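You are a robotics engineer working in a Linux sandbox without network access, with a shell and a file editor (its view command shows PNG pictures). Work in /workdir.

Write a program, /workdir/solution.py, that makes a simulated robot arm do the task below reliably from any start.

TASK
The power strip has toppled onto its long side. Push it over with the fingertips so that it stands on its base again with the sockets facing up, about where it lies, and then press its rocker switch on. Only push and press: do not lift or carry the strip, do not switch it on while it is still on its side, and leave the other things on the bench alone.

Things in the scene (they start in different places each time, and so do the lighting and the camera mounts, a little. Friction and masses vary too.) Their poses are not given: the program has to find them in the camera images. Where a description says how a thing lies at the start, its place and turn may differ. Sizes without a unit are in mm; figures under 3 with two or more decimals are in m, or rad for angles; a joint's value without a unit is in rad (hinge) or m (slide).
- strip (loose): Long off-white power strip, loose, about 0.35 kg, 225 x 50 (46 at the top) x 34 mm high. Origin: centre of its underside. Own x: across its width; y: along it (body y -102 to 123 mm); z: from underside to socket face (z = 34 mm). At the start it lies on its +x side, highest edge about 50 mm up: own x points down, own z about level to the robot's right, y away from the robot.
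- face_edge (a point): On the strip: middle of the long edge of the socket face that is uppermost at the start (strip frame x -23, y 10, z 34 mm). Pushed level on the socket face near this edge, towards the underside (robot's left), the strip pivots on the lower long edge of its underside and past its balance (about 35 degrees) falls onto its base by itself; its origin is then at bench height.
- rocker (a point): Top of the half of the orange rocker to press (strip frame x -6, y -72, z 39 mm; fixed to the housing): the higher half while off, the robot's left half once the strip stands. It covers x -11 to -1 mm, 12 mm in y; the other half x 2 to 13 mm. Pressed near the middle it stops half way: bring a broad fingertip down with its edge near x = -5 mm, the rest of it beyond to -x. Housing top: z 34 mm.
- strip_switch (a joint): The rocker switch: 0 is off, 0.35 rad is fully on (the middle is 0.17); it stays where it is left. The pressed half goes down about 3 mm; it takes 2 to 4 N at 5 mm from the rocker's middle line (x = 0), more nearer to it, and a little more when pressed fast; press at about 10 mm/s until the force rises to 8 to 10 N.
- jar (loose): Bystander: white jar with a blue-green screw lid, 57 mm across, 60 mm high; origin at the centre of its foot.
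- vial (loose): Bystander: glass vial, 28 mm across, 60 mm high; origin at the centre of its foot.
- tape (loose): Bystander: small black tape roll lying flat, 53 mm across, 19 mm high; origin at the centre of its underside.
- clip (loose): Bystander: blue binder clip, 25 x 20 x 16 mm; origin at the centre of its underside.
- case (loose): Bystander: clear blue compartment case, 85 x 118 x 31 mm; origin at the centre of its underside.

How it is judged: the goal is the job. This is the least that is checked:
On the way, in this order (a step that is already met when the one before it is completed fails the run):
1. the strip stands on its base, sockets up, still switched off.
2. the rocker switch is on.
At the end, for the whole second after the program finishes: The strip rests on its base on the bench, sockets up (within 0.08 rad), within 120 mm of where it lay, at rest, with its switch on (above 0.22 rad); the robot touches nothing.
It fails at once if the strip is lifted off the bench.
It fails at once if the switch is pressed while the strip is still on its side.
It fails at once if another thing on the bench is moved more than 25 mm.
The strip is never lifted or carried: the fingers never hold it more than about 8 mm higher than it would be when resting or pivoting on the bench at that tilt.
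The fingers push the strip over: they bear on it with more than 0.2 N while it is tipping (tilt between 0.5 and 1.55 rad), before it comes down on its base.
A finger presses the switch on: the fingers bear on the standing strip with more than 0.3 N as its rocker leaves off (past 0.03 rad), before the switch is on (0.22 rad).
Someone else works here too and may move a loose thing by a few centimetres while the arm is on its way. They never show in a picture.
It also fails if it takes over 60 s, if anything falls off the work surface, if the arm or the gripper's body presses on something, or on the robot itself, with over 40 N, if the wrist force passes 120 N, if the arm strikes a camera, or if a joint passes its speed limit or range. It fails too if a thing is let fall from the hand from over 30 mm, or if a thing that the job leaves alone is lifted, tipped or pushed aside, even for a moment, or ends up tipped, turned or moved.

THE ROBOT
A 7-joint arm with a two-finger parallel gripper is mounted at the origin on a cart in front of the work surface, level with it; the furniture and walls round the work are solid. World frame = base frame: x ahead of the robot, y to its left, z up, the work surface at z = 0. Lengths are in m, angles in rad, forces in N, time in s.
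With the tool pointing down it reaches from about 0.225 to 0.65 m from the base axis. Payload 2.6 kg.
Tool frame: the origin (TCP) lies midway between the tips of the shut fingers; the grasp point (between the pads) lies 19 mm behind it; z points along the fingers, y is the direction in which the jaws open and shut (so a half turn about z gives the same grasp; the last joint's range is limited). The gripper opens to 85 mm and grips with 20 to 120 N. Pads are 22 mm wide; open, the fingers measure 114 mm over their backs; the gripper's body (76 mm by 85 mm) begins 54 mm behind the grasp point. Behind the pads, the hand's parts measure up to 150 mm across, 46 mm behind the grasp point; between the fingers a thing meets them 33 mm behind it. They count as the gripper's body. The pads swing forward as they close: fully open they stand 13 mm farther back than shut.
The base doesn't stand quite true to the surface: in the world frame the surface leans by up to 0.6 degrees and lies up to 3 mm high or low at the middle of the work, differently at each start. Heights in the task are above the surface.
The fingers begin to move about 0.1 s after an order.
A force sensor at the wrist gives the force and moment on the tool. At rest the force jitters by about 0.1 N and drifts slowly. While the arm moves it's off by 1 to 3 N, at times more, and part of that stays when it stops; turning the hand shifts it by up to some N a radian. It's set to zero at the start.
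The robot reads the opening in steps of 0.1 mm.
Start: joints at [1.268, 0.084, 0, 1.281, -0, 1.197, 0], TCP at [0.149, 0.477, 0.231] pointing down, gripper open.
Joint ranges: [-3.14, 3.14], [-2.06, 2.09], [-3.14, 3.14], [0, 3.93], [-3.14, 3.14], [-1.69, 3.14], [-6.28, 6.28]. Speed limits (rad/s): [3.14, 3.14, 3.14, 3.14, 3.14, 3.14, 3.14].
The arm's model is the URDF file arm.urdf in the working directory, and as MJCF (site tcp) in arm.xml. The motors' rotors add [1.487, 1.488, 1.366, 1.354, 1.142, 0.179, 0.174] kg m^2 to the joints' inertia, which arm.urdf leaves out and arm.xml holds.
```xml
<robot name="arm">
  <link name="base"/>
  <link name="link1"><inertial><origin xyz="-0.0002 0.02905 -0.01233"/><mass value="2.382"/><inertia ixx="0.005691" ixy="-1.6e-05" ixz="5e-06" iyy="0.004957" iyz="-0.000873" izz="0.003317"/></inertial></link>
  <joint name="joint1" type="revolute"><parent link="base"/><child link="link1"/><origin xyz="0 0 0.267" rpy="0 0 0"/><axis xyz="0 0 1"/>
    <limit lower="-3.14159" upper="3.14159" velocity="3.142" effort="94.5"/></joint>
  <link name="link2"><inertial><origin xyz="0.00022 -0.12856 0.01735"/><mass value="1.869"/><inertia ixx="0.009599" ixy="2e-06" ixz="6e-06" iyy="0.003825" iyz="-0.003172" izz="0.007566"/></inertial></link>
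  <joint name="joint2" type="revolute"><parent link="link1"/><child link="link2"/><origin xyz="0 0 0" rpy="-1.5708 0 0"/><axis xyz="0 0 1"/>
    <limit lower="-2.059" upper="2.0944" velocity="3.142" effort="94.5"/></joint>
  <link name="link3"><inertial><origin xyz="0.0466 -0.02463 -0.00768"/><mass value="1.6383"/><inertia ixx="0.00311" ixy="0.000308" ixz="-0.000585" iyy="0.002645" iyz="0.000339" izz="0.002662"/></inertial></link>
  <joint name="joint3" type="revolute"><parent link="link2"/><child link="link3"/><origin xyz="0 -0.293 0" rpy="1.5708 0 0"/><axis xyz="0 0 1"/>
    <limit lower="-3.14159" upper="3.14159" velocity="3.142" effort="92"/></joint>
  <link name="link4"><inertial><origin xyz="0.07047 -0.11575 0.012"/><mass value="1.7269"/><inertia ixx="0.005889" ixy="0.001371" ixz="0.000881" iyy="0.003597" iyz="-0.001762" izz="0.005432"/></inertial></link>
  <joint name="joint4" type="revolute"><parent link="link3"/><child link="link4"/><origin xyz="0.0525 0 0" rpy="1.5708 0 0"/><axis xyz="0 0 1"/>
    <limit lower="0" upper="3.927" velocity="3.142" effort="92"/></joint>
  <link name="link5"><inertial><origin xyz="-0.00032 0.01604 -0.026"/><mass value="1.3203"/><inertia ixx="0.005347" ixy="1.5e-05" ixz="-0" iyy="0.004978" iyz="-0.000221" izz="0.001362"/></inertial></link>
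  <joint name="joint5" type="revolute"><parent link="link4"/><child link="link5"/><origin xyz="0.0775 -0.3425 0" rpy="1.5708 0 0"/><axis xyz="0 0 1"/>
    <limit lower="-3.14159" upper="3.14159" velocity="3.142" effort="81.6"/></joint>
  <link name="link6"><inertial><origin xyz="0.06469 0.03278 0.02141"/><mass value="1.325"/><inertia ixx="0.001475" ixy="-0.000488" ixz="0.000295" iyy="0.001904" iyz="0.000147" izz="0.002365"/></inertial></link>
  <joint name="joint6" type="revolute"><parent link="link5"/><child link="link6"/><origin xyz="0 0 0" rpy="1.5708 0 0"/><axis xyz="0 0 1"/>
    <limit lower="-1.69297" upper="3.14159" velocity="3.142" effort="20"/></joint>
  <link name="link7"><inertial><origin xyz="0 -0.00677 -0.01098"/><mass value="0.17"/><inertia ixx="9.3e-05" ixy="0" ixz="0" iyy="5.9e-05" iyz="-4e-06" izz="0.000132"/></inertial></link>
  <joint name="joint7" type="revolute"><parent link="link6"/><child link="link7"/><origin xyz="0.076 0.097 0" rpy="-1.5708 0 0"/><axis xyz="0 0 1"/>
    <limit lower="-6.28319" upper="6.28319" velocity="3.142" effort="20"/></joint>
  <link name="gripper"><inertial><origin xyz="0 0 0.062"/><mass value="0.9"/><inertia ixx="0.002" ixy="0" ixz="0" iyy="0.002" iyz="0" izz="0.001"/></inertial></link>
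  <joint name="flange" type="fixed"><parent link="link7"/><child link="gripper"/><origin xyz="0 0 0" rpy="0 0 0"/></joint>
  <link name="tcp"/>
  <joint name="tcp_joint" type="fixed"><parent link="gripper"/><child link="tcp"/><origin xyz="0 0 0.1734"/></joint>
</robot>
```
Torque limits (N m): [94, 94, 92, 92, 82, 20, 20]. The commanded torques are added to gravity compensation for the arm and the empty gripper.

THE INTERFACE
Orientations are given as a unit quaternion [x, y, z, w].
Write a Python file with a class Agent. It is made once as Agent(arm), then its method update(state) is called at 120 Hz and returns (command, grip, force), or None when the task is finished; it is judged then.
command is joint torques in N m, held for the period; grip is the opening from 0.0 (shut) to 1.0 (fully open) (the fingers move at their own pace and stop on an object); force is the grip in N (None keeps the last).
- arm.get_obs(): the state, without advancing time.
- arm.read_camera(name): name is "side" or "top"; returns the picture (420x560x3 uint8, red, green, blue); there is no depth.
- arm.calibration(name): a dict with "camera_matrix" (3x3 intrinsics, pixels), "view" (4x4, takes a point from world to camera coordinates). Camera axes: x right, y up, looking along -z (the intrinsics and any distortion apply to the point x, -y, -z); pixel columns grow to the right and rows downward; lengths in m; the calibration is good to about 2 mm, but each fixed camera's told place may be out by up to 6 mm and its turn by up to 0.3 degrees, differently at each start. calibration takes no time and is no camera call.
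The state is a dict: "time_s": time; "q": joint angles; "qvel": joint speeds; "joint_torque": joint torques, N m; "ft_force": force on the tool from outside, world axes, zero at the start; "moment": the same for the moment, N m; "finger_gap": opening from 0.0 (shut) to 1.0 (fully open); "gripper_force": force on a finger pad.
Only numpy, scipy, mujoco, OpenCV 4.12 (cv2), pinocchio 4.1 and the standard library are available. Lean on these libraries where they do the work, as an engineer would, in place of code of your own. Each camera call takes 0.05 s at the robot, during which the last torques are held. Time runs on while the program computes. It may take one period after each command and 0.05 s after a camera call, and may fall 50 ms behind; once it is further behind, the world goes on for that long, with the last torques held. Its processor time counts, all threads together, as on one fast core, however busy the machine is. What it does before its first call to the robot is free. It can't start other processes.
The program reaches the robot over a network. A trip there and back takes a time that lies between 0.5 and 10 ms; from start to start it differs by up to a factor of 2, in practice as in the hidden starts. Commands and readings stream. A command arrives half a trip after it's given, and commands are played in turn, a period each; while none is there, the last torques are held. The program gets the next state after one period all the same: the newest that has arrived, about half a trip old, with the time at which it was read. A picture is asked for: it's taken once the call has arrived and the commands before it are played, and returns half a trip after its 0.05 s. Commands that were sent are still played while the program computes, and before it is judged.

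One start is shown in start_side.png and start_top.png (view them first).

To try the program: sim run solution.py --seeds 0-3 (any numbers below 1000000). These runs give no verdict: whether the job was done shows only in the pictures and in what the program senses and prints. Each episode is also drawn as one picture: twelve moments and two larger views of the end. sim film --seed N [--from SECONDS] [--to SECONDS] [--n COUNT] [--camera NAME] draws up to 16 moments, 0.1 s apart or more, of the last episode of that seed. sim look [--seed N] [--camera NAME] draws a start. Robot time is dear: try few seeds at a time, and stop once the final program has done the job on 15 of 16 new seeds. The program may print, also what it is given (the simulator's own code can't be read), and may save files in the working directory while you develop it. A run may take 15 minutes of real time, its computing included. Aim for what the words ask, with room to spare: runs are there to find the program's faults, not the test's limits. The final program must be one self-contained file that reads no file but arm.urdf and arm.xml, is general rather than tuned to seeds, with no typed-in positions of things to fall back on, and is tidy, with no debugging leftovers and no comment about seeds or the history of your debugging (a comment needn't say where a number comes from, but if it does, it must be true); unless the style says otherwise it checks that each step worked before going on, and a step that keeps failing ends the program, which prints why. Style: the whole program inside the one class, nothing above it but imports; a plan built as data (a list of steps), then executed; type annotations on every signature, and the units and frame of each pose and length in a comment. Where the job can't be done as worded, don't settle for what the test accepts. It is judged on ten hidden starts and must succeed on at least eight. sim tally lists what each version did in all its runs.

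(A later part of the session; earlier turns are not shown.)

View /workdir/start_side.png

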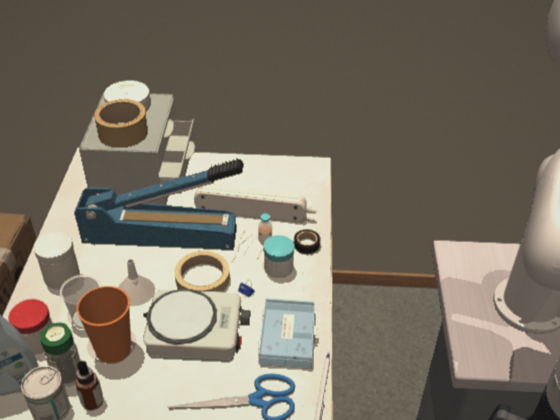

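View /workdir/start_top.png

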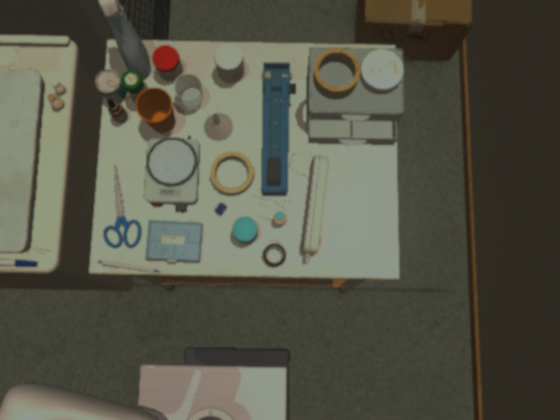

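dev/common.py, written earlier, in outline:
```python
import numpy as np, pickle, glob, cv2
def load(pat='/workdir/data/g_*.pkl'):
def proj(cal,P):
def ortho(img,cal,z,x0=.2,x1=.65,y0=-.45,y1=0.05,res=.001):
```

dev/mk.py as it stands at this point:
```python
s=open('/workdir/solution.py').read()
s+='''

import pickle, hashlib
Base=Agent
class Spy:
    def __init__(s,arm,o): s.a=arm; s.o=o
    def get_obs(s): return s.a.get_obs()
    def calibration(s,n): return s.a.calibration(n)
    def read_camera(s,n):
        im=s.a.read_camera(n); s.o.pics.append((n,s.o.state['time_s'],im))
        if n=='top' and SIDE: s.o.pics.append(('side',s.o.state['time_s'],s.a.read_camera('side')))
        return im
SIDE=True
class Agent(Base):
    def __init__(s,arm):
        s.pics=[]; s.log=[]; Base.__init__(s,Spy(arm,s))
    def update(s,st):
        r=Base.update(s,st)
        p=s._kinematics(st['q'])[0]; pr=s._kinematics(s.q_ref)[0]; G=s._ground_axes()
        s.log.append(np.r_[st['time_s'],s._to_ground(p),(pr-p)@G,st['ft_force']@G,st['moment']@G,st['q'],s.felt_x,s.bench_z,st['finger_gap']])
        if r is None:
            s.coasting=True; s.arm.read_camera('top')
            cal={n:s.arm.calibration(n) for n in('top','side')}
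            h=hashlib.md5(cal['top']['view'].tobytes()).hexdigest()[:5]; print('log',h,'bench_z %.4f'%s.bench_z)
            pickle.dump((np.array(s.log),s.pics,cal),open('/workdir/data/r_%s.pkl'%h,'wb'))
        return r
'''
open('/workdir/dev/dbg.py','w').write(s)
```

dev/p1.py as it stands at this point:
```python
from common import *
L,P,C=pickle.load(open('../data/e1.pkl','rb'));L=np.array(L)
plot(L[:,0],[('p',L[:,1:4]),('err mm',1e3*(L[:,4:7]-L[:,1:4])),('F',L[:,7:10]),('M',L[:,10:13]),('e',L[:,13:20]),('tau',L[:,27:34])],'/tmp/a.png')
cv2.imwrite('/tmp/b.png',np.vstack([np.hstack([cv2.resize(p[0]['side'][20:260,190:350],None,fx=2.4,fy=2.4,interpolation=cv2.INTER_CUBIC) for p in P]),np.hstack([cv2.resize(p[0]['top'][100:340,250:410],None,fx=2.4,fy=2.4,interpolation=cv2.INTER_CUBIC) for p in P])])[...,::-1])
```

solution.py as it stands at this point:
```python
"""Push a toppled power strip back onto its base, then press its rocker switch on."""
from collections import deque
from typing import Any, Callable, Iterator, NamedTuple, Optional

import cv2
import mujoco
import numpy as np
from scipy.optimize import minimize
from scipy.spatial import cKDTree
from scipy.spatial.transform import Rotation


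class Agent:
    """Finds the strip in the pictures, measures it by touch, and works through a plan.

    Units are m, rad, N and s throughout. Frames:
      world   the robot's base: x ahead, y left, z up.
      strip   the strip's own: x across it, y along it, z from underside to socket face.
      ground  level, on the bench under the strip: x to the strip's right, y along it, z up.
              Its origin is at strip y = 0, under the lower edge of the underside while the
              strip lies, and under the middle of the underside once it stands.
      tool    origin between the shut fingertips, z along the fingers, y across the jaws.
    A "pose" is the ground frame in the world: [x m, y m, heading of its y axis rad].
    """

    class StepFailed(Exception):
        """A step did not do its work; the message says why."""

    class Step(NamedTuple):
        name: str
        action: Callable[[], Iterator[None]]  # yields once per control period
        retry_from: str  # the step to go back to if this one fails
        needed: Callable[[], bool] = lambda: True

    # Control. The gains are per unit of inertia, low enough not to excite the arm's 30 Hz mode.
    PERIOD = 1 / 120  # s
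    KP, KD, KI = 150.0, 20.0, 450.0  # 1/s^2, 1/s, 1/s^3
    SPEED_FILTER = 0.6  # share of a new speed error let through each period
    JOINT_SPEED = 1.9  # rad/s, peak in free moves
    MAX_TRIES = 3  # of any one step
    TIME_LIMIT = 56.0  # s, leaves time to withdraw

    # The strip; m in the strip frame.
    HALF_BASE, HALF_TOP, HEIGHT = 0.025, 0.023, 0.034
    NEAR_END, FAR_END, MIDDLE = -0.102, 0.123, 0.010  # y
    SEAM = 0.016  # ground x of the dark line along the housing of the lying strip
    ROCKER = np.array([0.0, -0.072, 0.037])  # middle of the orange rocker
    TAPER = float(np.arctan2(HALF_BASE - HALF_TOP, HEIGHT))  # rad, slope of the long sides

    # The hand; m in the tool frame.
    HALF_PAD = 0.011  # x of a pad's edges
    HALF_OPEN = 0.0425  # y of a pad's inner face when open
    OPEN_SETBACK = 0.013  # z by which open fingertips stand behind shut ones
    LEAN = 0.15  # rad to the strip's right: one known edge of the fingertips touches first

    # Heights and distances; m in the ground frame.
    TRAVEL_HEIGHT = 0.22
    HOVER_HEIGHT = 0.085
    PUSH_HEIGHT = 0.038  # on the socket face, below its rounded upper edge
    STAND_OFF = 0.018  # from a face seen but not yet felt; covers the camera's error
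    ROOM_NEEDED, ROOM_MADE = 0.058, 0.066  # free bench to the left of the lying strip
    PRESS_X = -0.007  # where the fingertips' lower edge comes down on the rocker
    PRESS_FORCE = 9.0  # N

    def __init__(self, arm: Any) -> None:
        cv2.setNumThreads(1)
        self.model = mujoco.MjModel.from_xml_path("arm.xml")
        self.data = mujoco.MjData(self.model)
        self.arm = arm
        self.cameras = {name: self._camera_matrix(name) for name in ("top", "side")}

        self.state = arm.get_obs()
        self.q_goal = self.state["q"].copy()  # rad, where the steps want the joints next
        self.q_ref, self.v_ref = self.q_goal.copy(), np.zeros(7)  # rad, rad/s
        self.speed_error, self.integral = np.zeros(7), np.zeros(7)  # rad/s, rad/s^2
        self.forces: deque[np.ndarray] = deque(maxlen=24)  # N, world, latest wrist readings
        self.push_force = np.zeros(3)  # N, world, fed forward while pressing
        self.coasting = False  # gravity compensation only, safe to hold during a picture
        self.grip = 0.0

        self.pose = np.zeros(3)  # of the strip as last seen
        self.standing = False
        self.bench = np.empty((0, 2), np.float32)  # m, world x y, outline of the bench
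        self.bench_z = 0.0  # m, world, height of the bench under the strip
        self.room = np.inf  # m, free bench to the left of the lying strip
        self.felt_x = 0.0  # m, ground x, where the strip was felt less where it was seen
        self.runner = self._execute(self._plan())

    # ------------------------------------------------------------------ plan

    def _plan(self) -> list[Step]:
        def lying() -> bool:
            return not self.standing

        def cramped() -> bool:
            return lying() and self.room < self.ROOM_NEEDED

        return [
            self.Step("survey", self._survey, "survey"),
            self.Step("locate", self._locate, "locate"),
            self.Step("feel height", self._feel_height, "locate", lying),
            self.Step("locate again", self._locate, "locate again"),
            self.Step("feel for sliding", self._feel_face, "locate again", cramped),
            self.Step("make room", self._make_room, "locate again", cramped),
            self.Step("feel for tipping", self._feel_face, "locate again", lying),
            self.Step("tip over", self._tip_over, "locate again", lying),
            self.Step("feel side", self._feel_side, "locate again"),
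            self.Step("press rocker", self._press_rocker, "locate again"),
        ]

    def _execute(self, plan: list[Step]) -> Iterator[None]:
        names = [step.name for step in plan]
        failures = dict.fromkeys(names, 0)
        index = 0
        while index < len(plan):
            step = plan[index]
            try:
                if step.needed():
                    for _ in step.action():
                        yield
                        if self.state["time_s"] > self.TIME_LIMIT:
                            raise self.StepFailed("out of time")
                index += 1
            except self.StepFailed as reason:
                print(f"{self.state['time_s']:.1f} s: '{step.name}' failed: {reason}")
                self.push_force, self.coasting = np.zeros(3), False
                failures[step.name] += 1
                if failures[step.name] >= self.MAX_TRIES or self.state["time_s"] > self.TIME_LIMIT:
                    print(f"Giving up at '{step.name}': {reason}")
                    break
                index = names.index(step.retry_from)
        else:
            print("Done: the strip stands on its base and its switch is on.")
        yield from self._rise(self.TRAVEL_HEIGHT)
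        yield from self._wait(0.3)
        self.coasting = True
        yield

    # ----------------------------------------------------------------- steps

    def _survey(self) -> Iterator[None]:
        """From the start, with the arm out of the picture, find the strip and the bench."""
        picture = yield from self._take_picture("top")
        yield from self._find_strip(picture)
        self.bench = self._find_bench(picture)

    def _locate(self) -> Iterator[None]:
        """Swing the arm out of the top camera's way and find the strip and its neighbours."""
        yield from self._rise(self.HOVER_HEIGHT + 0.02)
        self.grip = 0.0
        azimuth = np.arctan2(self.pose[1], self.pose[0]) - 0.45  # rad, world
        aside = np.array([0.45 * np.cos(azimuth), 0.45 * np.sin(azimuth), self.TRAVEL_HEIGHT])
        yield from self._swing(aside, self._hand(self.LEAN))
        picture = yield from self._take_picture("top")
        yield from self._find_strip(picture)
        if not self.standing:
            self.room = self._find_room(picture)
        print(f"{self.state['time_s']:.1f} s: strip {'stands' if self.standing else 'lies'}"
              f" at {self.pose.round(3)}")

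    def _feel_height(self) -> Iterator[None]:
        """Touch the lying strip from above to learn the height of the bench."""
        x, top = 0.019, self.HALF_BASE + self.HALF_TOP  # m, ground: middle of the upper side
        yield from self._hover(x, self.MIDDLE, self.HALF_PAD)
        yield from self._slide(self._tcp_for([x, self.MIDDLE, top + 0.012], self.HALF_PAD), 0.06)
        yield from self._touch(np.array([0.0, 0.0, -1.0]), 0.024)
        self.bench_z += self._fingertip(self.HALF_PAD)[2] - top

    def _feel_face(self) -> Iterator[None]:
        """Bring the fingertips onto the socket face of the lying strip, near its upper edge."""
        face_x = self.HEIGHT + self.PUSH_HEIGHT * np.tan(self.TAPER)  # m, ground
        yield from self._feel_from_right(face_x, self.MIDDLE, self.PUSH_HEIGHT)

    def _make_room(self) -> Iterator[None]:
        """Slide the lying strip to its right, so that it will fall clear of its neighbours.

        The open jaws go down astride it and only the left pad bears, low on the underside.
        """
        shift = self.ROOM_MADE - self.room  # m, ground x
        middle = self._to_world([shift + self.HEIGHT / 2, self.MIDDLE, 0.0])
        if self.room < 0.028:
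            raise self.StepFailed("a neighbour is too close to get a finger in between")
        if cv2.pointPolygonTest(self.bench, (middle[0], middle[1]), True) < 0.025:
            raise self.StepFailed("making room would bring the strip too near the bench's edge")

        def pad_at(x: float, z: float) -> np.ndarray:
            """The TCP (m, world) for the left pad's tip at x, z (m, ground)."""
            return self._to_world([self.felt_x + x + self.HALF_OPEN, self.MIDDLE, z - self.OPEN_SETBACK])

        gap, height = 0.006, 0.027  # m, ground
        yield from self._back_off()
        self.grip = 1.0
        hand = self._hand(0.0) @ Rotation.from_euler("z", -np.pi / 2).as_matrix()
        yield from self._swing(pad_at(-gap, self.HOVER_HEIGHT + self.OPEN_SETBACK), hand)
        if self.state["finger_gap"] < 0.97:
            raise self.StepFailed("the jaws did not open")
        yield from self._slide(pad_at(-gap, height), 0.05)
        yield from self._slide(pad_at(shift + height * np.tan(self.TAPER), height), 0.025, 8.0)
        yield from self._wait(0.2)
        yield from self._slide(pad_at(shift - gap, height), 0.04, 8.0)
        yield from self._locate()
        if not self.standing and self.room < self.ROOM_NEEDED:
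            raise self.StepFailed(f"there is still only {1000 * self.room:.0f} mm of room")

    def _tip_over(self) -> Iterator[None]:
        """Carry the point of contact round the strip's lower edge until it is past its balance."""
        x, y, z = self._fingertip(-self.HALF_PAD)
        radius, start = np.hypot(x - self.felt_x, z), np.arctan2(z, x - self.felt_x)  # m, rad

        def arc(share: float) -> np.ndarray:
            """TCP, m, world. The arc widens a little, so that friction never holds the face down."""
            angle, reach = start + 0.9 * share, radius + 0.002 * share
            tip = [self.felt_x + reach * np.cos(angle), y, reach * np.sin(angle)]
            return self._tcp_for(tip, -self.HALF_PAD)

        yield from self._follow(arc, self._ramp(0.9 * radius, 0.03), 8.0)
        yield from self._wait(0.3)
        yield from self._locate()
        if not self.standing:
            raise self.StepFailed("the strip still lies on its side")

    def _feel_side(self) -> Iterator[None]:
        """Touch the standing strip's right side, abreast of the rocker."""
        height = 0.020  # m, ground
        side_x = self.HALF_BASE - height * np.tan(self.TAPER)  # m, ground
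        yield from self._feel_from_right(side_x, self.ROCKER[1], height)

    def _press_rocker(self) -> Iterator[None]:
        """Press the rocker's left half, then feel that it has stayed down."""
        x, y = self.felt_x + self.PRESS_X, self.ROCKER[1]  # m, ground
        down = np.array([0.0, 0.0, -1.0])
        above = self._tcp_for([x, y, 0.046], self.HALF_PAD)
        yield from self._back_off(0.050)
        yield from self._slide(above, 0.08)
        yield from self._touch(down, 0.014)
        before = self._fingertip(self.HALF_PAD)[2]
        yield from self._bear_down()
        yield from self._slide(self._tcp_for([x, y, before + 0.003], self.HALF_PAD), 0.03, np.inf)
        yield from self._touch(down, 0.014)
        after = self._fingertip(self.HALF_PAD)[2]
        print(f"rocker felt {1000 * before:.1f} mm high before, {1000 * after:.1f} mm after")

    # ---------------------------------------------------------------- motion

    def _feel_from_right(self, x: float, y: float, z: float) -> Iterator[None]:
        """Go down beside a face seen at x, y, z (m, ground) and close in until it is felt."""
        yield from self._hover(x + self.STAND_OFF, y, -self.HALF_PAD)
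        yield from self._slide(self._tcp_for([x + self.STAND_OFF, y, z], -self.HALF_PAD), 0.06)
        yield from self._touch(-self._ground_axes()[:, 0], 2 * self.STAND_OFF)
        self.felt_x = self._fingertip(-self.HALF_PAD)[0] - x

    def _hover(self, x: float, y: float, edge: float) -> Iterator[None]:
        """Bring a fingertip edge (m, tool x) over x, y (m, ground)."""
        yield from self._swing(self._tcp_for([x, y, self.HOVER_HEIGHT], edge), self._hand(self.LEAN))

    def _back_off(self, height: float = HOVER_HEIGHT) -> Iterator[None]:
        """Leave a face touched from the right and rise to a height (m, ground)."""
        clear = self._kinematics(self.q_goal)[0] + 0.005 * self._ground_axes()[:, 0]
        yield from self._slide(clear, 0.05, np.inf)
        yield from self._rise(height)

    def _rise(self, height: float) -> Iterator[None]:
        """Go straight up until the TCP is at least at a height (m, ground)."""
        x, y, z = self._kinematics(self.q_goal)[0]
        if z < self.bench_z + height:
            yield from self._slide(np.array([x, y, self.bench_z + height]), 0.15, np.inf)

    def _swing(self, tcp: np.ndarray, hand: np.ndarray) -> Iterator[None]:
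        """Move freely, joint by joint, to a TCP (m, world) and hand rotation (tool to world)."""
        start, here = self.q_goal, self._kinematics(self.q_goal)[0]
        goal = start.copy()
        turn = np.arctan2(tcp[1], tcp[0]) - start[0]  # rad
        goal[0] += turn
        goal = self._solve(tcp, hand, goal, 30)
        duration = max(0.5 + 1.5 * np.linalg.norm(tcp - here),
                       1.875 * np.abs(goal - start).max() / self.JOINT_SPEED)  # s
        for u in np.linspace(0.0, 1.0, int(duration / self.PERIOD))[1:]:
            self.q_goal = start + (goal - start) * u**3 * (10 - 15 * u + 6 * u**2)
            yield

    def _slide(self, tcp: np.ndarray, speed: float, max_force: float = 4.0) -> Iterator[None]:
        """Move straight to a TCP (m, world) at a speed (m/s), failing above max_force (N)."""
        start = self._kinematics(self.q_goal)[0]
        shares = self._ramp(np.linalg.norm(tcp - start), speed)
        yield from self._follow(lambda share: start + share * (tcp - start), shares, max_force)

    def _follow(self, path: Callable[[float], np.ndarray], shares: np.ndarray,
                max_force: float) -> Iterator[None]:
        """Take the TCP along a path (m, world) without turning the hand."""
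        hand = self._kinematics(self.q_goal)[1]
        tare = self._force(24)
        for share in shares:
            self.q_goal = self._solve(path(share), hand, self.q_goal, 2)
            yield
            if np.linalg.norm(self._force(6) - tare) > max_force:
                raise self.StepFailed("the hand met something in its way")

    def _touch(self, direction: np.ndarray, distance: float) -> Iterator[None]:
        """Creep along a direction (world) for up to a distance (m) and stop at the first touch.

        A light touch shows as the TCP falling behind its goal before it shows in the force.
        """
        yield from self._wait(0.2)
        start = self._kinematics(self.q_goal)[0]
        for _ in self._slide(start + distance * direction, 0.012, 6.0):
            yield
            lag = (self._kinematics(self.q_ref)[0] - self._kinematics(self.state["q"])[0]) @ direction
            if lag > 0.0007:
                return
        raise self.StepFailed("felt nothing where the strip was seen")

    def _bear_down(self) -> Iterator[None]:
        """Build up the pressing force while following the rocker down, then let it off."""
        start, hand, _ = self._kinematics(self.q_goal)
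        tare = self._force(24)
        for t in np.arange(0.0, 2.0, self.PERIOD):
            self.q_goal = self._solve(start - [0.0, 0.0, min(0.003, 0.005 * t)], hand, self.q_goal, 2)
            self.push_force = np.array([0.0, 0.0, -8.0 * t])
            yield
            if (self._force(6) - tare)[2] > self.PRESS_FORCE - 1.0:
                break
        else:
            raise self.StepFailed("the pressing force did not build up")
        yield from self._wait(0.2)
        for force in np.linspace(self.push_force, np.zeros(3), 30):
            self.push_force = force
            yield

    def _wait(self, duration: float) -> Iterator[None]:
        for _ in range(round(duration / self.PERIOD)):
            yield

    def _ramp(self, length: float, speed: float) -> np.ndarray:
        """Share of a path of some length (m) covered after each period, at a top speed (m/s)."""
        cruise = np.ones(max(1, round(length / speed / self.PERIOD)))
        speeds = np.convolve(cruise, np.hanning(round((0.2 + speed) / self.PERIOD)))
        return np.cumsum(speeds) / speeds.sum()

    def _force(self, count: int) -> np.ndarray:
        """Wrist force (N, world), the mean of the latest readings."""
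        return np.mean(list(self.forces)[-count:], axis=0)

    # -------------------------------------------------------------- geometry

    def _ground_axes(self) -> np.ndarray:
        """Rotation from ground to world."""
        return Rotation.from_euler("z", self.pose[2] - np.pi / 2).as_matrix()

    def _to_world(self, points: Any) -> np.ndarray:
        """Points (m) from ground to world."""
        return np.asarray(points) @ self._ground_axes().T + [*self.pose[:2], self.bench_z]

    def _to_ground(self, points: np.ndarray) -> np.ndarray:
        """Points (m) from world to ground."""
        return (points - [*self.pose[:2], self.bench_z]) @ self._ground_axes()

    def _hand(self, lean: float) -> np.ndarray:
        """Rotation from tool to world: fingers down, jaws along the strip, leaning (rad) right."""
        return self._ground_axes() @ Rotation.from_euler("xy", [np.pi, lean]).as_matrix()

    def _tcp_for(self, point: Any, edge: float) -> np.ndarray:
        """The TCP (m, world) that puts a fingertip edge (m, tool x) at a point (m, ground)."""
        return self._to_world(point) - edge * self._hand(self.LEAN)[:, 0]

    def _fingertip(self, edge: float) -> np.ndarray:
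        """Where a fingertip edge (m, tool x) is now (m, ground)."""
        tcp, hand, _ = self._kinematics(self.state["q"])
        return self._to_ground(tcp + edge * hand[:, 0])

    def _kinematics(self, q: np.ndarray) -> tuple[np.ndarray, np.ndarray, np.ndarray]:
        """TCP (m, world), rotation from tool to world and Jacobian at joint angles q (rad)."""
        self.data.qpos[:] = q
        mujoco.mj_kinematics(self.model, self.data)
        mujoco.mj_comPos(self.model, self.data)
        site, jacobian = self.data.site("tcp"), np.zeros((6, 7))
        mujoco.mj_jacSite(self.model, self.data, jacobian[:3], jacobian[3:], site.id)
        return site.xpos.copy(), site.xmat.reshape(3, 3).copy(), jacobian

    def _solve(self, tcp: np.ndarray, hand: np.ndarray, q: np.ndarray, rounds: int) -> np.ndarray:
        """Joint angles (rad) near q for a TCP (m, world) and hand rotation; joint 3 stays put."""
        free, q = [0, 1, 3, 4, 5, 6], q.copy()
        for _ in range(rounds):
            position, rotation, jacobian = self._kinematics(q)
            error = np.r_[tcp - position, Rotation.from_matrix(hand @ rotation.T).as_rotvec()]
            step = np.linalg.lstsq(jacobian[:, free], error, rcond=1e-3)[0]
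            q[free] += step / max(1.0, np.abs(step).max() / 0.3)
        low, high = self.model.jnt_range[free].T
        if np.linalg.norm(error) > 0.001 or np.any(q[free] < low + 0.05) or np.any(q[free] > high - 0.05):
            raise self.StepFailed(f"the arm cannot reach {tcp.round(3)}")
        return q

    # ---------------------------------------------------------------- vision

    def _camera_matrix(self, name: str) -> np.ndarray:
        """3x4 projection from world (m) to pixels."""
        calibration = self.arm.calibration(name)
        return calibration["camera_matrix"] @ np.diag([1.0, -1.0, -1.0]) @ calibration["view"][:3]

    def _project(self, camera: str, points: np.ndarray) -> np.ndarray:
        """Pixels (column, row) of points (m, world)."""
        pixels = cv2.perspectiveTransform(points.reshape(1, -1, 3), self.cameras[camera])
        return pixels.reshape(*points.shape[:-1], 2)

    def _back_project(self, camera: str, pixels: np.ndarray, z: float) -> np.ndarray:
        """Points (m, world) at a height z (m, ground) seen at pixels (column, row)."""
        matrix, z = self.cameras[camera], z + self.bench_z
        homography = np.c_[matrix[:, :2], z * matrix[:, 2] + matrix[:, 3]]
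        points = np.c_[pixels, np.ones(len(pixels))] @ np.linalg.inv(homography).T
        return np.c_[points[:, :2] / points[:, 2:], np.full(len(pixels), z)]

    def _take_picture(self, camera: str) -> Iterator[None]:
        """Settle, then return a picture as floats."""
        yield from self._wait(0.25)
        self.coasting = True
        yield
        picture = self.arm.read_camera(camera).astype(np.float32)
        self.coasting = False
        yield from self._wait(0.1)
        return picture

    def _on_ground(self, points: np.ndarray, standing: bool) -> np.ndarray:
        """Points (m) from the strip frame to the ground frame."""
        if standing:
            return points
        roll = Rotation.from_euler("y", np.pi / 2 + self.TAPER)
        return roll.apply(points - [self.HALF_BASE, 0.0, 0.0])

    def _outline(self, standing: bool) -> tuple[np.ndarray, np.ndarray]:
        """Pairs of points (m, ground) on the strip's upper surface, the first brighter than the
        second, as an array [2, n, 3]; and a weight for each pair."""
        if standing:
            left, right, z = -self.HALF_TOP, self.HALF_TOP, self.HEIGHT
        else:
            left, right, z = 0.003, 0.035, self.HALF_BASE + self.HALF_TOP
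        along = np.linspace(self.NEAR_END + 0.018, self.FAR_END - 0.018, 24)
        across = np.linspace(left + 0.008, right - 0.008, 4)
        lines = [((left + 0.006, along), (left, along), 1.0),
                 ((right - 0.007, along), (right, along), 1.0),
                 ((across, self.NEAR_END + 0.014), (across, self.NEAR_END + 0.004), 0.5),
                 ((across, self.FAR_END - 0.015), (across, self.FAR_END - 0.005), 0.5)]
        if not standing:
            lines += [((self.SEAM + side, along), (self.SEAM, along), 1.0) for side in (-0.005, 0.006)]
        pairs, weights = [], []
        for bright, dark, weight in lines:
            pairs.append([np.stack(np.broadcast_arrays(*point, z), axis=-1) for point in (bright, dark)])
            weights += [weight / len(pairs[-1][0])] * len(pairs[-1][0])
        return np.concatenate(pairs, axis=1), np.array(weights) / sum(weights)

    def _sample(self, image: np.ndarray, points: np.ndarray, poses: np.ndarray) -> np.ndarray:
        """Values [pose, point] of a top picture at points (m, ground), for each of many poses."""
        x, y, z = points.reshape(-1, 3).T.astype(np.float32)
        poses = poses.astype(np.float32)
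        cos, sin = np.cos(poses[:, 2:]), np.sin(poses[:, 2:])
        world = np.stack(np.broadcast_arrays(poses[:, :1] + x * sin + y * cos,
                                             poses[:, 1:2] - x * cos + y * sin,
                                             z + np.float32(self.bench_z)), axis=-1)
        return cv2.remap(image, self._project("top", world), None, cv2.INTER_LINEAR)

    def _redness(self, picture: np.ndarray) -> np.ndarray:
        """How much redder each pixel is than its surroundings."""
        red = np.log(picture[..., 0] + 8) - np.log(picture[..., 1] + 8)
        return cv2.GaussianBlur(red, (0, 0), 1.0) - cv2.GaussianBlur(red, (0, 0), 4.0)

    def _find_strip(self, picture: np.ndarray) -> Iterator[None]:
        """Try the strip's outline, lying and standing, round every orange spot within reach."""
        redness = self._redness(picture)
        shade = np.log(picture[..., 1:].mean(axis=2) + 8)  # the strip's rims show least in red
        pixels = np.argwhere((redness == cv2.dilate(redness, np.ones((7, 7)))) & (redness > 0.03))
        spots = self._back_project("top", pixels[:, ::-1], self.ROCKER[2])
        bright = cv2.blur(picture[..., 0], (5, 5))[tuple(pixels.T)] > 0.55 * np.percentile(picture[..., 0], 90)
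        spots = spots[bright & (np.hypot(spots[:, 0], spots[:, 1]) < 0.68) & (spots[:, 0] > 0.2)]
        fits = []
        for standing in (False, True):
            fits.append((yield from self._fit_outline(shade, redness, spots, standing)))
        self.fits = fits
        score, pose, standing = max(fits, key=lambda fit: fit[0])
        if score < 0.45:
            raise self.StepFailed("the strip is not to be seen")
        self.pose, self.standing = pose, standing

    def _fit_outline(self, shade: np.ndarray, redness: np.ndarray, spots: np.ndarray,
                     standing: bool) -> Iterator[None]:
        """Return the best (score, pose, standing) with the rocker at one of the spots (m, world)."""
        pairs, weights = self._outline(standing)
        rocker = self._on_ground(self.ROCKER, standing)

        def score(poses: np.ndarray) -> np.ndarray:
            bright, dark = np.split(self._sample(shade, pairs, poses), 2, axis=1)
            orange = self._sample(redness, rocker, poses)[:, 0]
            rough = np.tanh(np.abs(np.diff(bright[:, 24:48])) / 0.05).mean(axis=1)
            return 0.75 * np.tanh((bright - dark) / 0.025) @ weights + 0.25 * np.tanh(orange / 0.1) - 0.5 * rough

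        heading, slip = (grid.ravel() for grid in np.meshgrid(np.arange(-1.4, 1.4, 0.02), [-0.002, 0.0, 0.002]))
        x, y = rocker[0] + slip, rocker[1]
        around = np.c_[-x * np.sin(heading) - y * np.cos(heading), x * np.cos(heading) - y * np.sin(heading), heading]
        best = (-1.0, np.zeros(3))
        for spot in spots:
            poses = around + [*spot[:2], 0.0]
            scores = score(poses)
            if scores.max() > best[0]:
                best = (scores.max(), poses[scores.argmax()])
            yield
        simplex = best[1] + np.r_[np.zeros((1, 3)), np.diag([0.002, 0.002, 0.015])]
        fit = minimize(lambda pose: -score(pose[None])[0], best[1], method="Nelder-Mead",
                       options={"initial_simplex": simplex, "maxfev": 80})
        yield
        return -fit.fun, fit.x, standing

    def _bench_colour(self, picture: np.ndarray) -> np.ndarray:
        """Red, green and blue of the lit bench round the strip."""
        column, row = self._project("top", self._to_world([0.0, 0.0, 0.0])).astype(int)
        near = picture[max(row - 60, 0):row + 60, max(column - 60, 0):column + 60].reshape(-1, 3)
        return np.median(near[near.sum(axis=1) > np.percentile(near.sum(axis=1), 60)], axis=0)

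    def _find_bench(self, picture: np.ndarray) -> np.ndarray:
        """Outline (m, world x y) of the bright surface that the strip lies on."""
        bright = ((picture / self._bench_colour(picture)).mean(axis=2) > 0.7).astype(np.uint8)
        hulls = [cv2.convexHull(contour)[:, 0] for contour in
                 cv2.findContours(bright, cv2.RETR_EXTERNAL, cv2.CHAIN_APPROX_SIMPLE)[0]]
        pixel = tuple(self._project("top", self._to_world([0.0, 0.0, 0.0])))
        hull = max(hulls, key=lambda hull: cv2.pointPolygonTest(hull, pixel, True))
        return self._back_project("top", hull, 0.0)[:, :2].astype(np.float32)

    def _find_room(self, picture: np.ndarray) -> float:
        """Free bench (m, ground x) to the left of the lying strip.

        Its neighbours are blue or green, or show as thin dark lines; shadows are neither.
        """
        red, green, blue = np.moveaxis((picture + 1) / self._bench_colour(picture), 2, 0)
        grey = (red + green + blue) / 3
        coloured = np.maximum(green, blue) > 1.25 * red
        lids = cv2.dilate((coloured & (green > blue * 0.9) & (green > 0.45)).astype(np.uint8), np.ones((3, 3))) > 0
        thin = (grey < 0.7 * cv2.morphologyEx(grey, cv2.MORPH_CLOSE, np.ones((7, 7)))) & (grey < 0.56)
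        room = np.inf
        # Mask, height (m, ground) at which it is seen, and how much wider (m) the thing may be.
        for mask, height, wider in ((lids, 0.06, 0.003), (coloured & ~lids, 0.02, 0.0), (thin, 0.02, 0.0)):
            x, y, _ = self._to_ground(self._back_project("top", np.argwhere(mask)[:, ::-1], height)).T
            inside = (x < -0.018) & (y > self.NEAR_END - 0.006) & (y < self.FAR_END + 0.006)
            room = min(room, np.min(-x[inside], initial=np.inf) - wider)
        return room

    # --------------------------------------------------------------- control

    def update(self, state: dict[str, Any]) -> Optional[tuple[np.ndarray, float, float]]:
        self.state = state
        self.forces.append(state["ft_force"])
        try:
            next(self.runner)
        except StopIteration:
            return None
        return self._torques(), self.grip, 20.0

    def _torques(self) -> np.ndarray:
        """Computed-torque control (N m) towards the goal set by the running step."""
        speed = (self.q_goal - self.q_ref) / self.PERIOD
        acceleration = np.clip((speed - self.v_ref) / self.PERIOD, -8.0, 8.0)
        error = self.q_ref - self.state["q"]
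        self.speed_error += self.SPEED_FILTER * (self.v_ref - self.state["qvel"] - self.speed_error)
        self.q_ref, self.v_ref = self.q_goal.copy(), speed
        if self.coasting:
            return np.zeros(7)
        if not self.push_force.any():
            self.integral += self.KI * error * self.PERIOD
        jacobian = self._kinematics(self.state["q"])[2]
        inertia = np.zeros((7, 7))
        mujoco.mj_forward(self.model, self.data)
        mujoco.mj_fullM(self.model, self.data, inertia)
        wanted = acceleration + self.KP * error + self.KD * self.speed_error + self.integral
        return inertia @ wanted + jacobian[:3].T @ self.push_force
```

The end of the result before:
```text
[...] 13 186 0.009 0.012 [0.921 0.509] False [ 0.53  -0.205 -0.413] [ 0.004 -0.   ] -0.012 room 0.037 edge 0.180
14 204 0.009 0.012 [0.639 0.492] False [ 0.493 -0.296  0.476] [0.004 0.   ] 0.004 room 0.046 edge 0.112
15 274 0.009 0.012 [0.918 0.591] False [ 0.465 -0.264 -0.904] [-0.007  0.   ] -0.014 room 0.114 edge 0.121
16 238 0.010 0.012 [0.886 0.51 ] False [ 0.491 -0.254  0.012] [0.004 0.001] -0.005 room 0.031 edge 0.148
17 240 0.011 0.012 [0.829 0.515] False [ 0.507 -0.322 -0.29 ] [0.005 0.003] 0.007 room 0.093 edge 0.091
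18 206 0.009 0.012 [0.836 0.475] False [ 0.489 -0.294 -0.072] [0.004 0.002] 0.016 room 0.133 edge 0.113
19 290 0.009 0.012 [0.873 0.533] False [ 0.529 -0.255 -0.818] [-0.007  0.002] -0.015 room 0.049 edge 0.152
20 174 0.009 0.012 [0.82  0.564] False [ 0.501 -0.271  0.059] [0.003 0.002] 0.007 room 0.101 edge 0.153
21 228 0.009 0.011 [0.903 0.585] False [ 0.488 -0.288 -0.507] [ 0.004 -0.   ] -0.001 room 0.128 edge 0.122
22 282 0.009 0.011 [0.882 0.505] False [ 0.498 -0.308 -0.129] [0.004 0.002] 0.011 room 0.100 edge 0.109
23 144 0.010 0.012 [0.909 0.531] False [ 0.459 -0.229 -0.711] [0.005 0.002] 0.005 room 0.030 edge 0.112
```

```bash
cd /workdir; python - <<'E'
s=open('solution.py').read()
s=s.replace('''        fits = []
''','''        if len(self.bench):  # seen before, so it is not far from where it was
            spots = spots[np.linalg.norm(spots - self._to_world(self.ROCKER), axis=1) < 0.15]
        fits = []
''')
s=s.replace("        self.fits = fits\n","        self.fits = fits; print([round(f[0],2) for f in fits], len(spots))\n")
open('solution.py','w').write(s)
E
cat > dev/pl.py <<'E'
from common import *
import sys
L,P,C=pickle.load(open('/workdir/data/r_%s.pkl'%sys.argv[1],'rb'))
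if len(sys.argv)>2: L=L[(L[:,0]>float(sys.argv[2]))&(L[:,0]<float(sys.argv[3]))]
plot(L[:,0],[('p ground mm',np.clip(1e3*L[:,[1,3]],-40,110)),('lag mm',np.clip(1e3*L[:,4:7],-6,6)),('F',L[:,7:10]),('M',L[:,10:13])],'/tmp/a.png',H=280)
t=[cv2.resize(p[2][120:290,250:420],None,fx=2.2,fy=2.2,interpolation=cv2.INTER_CUBIC) for p in P if p[0]=='top'][-5:]
s=[cv2.resize(p[2][110:280,170:340],None,fx=2.2,fy=2.2,interpolation=cv2.INTER_CUBIC) for p in P if p[0]=='side'][-len(t):]
cv2.imwrite('/tmp/b.png',np.vstack([np.hstack(t),np.hstack(s)])[...,::-1])
E
python dev/mk.py; sim run dev/dbg.py --seeds 0
```

```text
seed 0: ran (30.59 s)
  peaks (forces smoothed over 0.04 s; joint_speed as a share of its limit): {'wrist_N': 10.08, 'joint_speed': 0.61}
  printed:
    [np.float64(0.94), np.float64(0.53)] 66
    [np.float64(0.95), np.float64(0.54)] 1
    4.4 s: strip lies at [ 0.5   -0.323 -0.575]
    [np.float64(0.95), np.float64(0.53)] 1
    9.3 s: strip lies at [ 0.502 -0.323 -0.58 ]
    [np.float64(0.49), np.float64(0.84)] 1
    17.4 s: strip stands at [ 0.516 -0.3   -0.585]
    rocker felt 35.5 mm high before, 33.5 mm after
    Done: the strip stands on its base and its switch is on.
    log 16613 bench_z 0.0029
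seed 0 drawn, picture: /workdir/pics/film_28_0.png
1 run
```

```bash
cd /workdir/dev; python pl.py 16613 5 31
```

View /tmp/a.png

View /tmp/b.png

View /workdir/pics/film_28_0.png

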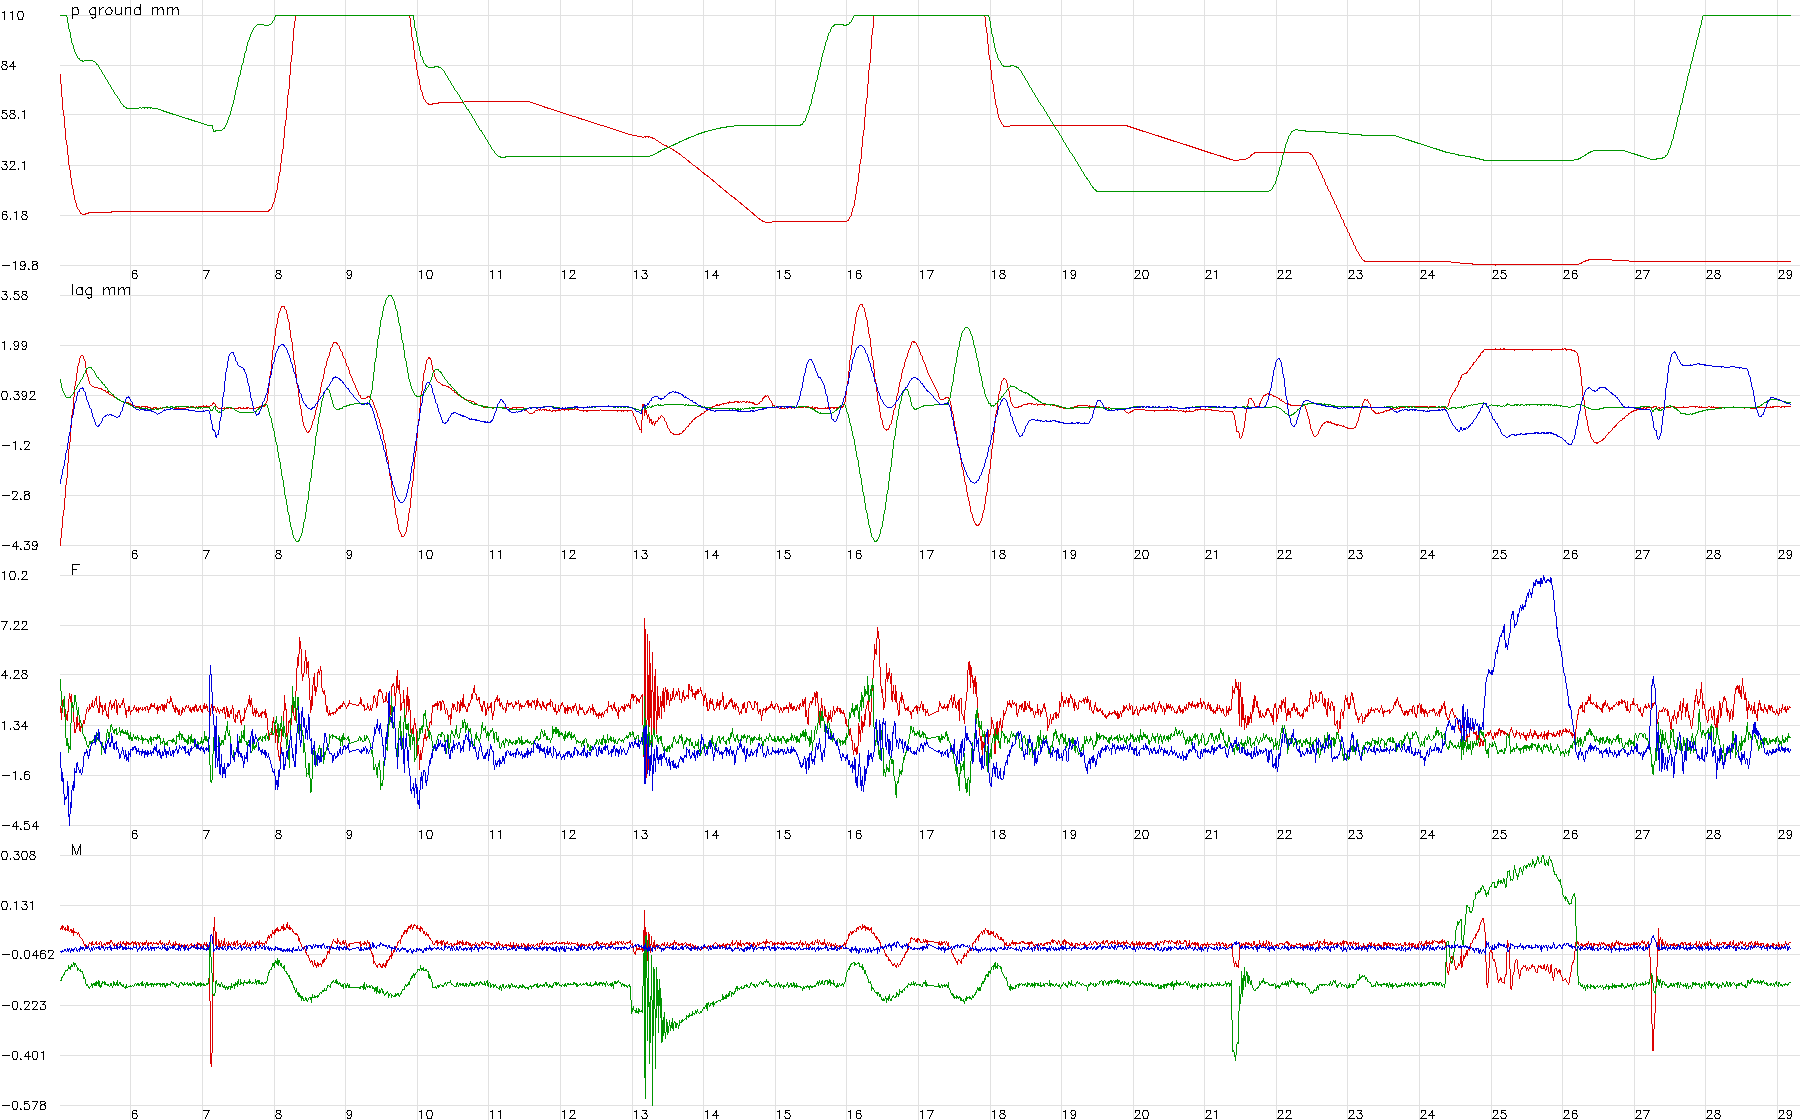

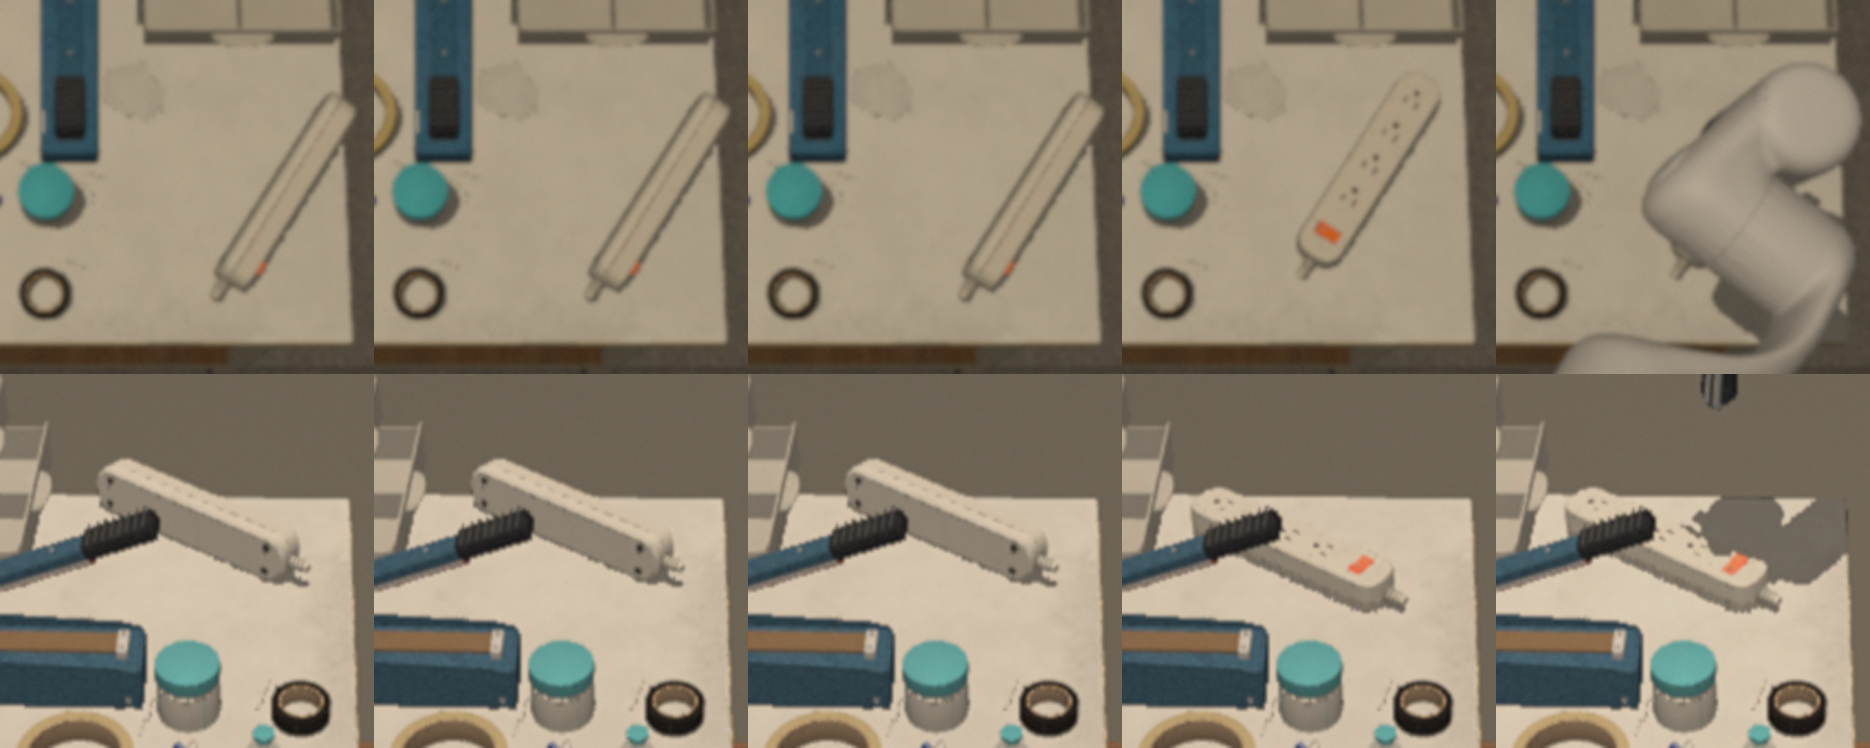

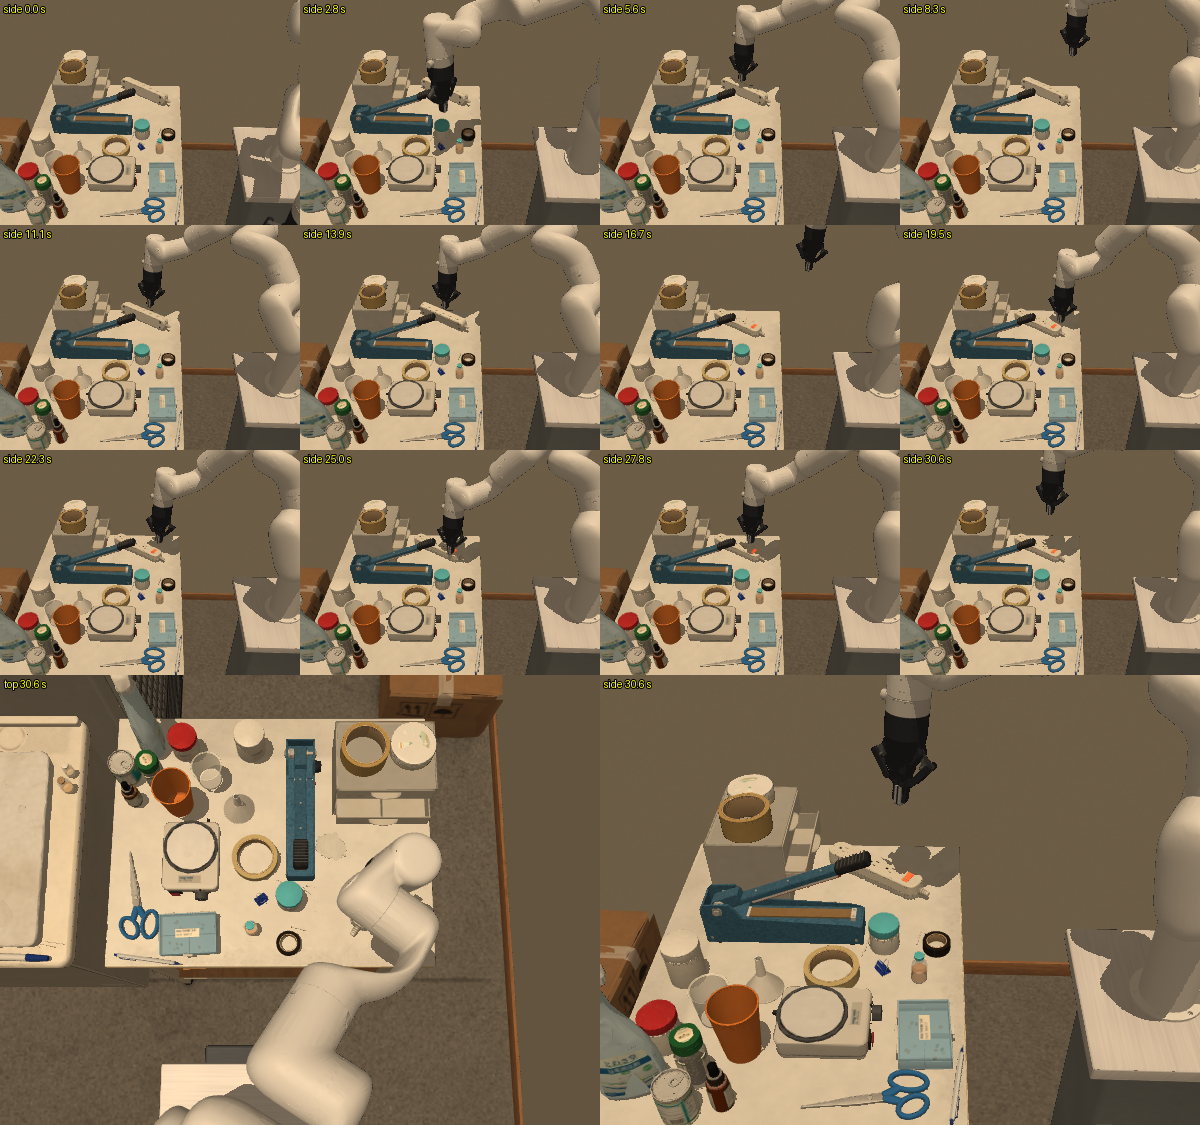

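```bash
cd /workdir; python - <<'E'
s=open('solution.py').read()
def rep(a,b):
    global s
    assert s.count(a)==1,a
    s=s.replace(a,b)
rep('''        self.forces: deque[np.ndarray] = deque(maxlen=24)  # N, world, latest wrist readings
''','''        self.wrenches: deque[np.ndarray] = deque(maxlen=24)  # N and N m, world, latest readings
''')
rep('''self.forces.append(state["ft_force"])''','''self.wrenches.append(np.r_[state["ft_force"], state["moment"]])''')
rep('''    def _force(self, count: int) -> np.ndarray:
        """Wrist force (N, world), the mean of the latest readings."""
        return np.mean(list(self.forces)[-count:], axis=0)
''','''    def _wrench(self, count: int) -> np.ndarray:
        """Wrist force and moment (N, N m, world), the mean of the latest readings."""
        return np.mean(list(self.wrenches)[-count:], axis=0)
''')
s=s.replace("self._force(24)","self._wrench(24)")
rep("np.linalg.norm(self._force(6) - tare)","np.linalg.norm((self._wrench(6) - tare)[:3])")
rep("(self._force(6) - tare)[2]","(self._wrench(6) - tare)[2]")
a=s.index("        A light touch shows"); b=s.index('        raise self.StepFailed("felt nothing')
s=s[:a]+'''        In motion the wrist force is too noisy for a light touch. It shows in the wrist moment,
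        or, if it is in line with the wrist, as the TCP falling behind its goal.
        """
        yield from self._wait(0.3)
        start, tare = self._kinematics(self.q_goal)[0], self._wrench(12)
        for _ in self._slide(start + distance * direction, 0.012, 6.0):
            yield
            lag = (self._kinematics(self.q_ref)[0] - self._kinematics(self.state["q"])[0]) @ direction
            if lag > 0.0007 or np.linalg.norm((self._wrench(2) - tare)[3:]) > 0.045:
                return
'''+s[b:]
rep('''        radius, start = np.hypot(x - self.felt_x, z), np.arctan2(z, x - self.felt_x)  # m, rad
''','''        radius, start = np.hypot(x - self.felt_x, z), np.arctan2(z, x - self.felt_x)  # m, rad
        tcp = self._kinematics(self.q_goal)[0]
''')
rep("x, y, z = self._fingertip(-self.HALF_PAD)\n        radius","x, _, z = self._fingertip(-self.HALF_PAD)\n        radius")
rep('''            tip = [self.felt_x + reach * np.cos(angle), y, reach * np.sin(angle)]
            return self._tcp_for(tip, -self.HALF_PAD)
''','''            moved = [reach * np.cos(angle) - (x - self.felt_x), 0.0, reach * np.sin(angle) - z]
            return tcp + self._ground_axes() @ moved
''')
rep('''            self.Step("press rocker"''','''            self.Step("feel housing", self._feel_housing, "locate again"),
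            self.Step("press rocker"''')
a=s.index("    def _feel_height"); b=s.index("    def _feel_face")
s=s[:a]+'''    def _feel_height(self) -> Iterator[None]:
        """Touch the lying strip from above to learn the height of the bench."""
        x, top = 0.019, self.HALF_BASE + self.HALF_TOP  # m, ground: middle of the upper side
        yield from self._hover(x, self.MIDDLE, self.HALF_PAD)
        self.bench_z += (yield from self._feel_from_above(x, self.MIDDLE, top + 0.011, top - 0.011)) - top

'''+s[b:]
a=s.index("    def _press_rocker"); b=s.index("    # ---------------------------------------------------------------- motion")
s=s[:a]+'''    def _feel_housing(self) -> Iterator[None]:
        """Touch the socket face next to the rocker, to measure the rocker's height against it."""
        x, y = self.felt_x + self.PRESS_X, self.ROCKER[1] + 0.028  # m, ground
        yield from self._back_off(0.048)
        yield from self._slide(self._tcp_for([x, y, 0.046], self.HALF_PAD), 0.1)
        self.housing_z = yield from self._feel_from_above(x, y, self.HEIGHT + 0.005, self.HEIGHT - 0.007)

    def _press_rocker(self) -> Iterator[None]:
        """Press the rocker's left half, then feel that it has stayed down."""
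        x, y = self.felt_x + self.PRESS_X, self.ROCKER[1]  # m, ground
        high, low = self.housing_z + 0.009, self.housing_z - 0.002  # m, ground
        yield from self._rise(high + self.HALF_PAD * np.sin(self.LEAN))
        before = (yield from self._feel_from_above(x, y, high, low)) - self.housing_z
        yield from self._bear_down()
        print("pressed", self._fingertip(self.HALF_PAD) - [self.felt_x, 0, self.housing_z])
        yield from self._rise(high - 0.002 + self.HALF_PAD * np.sin(self.LEAN))
        after = (yield from self._feel_from_above(x, y, high - 0.002, low)) - self.housing_z
        print(f"rocker felt {1000 * before:.1f} mm above the housing before, {1000 * after:.1f} mm after", self.housing_z, self.felt_x)

'''+s[b:]
rep('''    def _hover(self''','''    def _feel_from_above(self, x: float, y: float, high: float, low: float) -> Iterator[None]:
        """Return the height (m, ground) felt at x, y (m, ground), between high and low."""
        yield from self._slide(self._tcp_for([x, y, high], self.HALF_PAD), 0.06)
        yield from self._touch(np.array([0.0, 0.0, -1.0]), high - low)
        return self._fingertip(self.HALF_PAD)[2]

    def _hover(self''')
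rep('''        self.felt_x = 0.0 ''','''        self.housing_z = self.HEIGHT  # m, ground, height felt of the standing strip's socket face
        self.felt_x = 0.0 ''')
rep("        self.felt_x = self._fingertip(-self.HALF_PAD)[0] - x\n","        self.felt_x = self._fingertip(-self.HALF_PAD)[0] - x\n        print('felt_x', round(self.felt_x,4), 'room', round(self.room,3))\n")
open('solution.py','w').write(s)
E
python dev/mk.py; sim run dev/dbg.py --seeds 0; sim run dev/dbg.py --seeds 16
```

```text
seed 0: ran (33.19 s)
  peaks (forces smoothed over 0.04 s; joint_speed as a share of its limit): {'wrist_N': 8.69, 'joint_speed': 0.61}
  printed:
    [np.float64(0.94), np.float64(0.53)] 66
    [np.float64(0.95), np.float64(0.54)] 1
    4.4 s: strip lies at [ 0.5   -0.323 -0.575]
    [np.float64(0.95), np.float64(0.54)] 1
    9.3 s: strip lies at [ 0.499 -0.323 -0.584]
    felt_x -0.0003 room 0.131
    [np.float64(0.27), np.float64(0.84)] 1
    17.4 s: strip stands at [ 0.515 -0.299 -0.578]
    felt_x -0.0002 room 0.131
    pressed [-0.0088947  -0.07200961  0.00086181]
    rocker felt 4.7 mm above the housing before, 1.1 mm after 0.0325390612150922 -0.00018677853264955843
    Done: the strip stands on its base and its switch is on.
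    log 16613 bench_z 0.0029
seed 0 drawn, picture: /workdir/pics/film_29_0.png
1 run
seed 16: ran (49.47 s)
  peaks (forces smoothed over 0.04 s; joint_speed as a share of its limit): {'wrist_N': 8.69, 'joint_speed': 0.61}; upsets: ['strip was moved 20 mm at 3.7 s']
  printed:
    [np.float64(0.89), np.float64(0.52)] 114
    [np.float64(0.87), np.float64(0.48)] 26
    5.5 s: strip lies at [ 0.511 -0.258  0.016]
    [np.float64(0.86), np.float64(0.55)] 27
    10.7 s: strip lies at [ 0.51  -0.258  0.014]
    felt_x -0.0054 room 0.035
    [np.float64(0.84), np.float64(0.5)] 24
    24.4 s: strip lies at [ 0.511 -0.289  0.034]
    felt_x -0.0057 room 0.067
    [np.float64(0.45), np.float64(0.64)] 22
    33.3 s: strip stands at [ 0.51  -0.26   0.038]
    felt_x -0.0057 room 0.067
    pressed [-0.00882651 -0.07206857  0.00078219]
    rocker felt 4.7 mm above the housing before, 1.1 mm after 0.03290893781884189 -0.005699526982040164
    Done: the strip stands on its base and its switch is on.
    log 7dffc bench_z 0.0037
seed 16 drawn, picture: /workdir/pics/film_30_16.png
1 run
```

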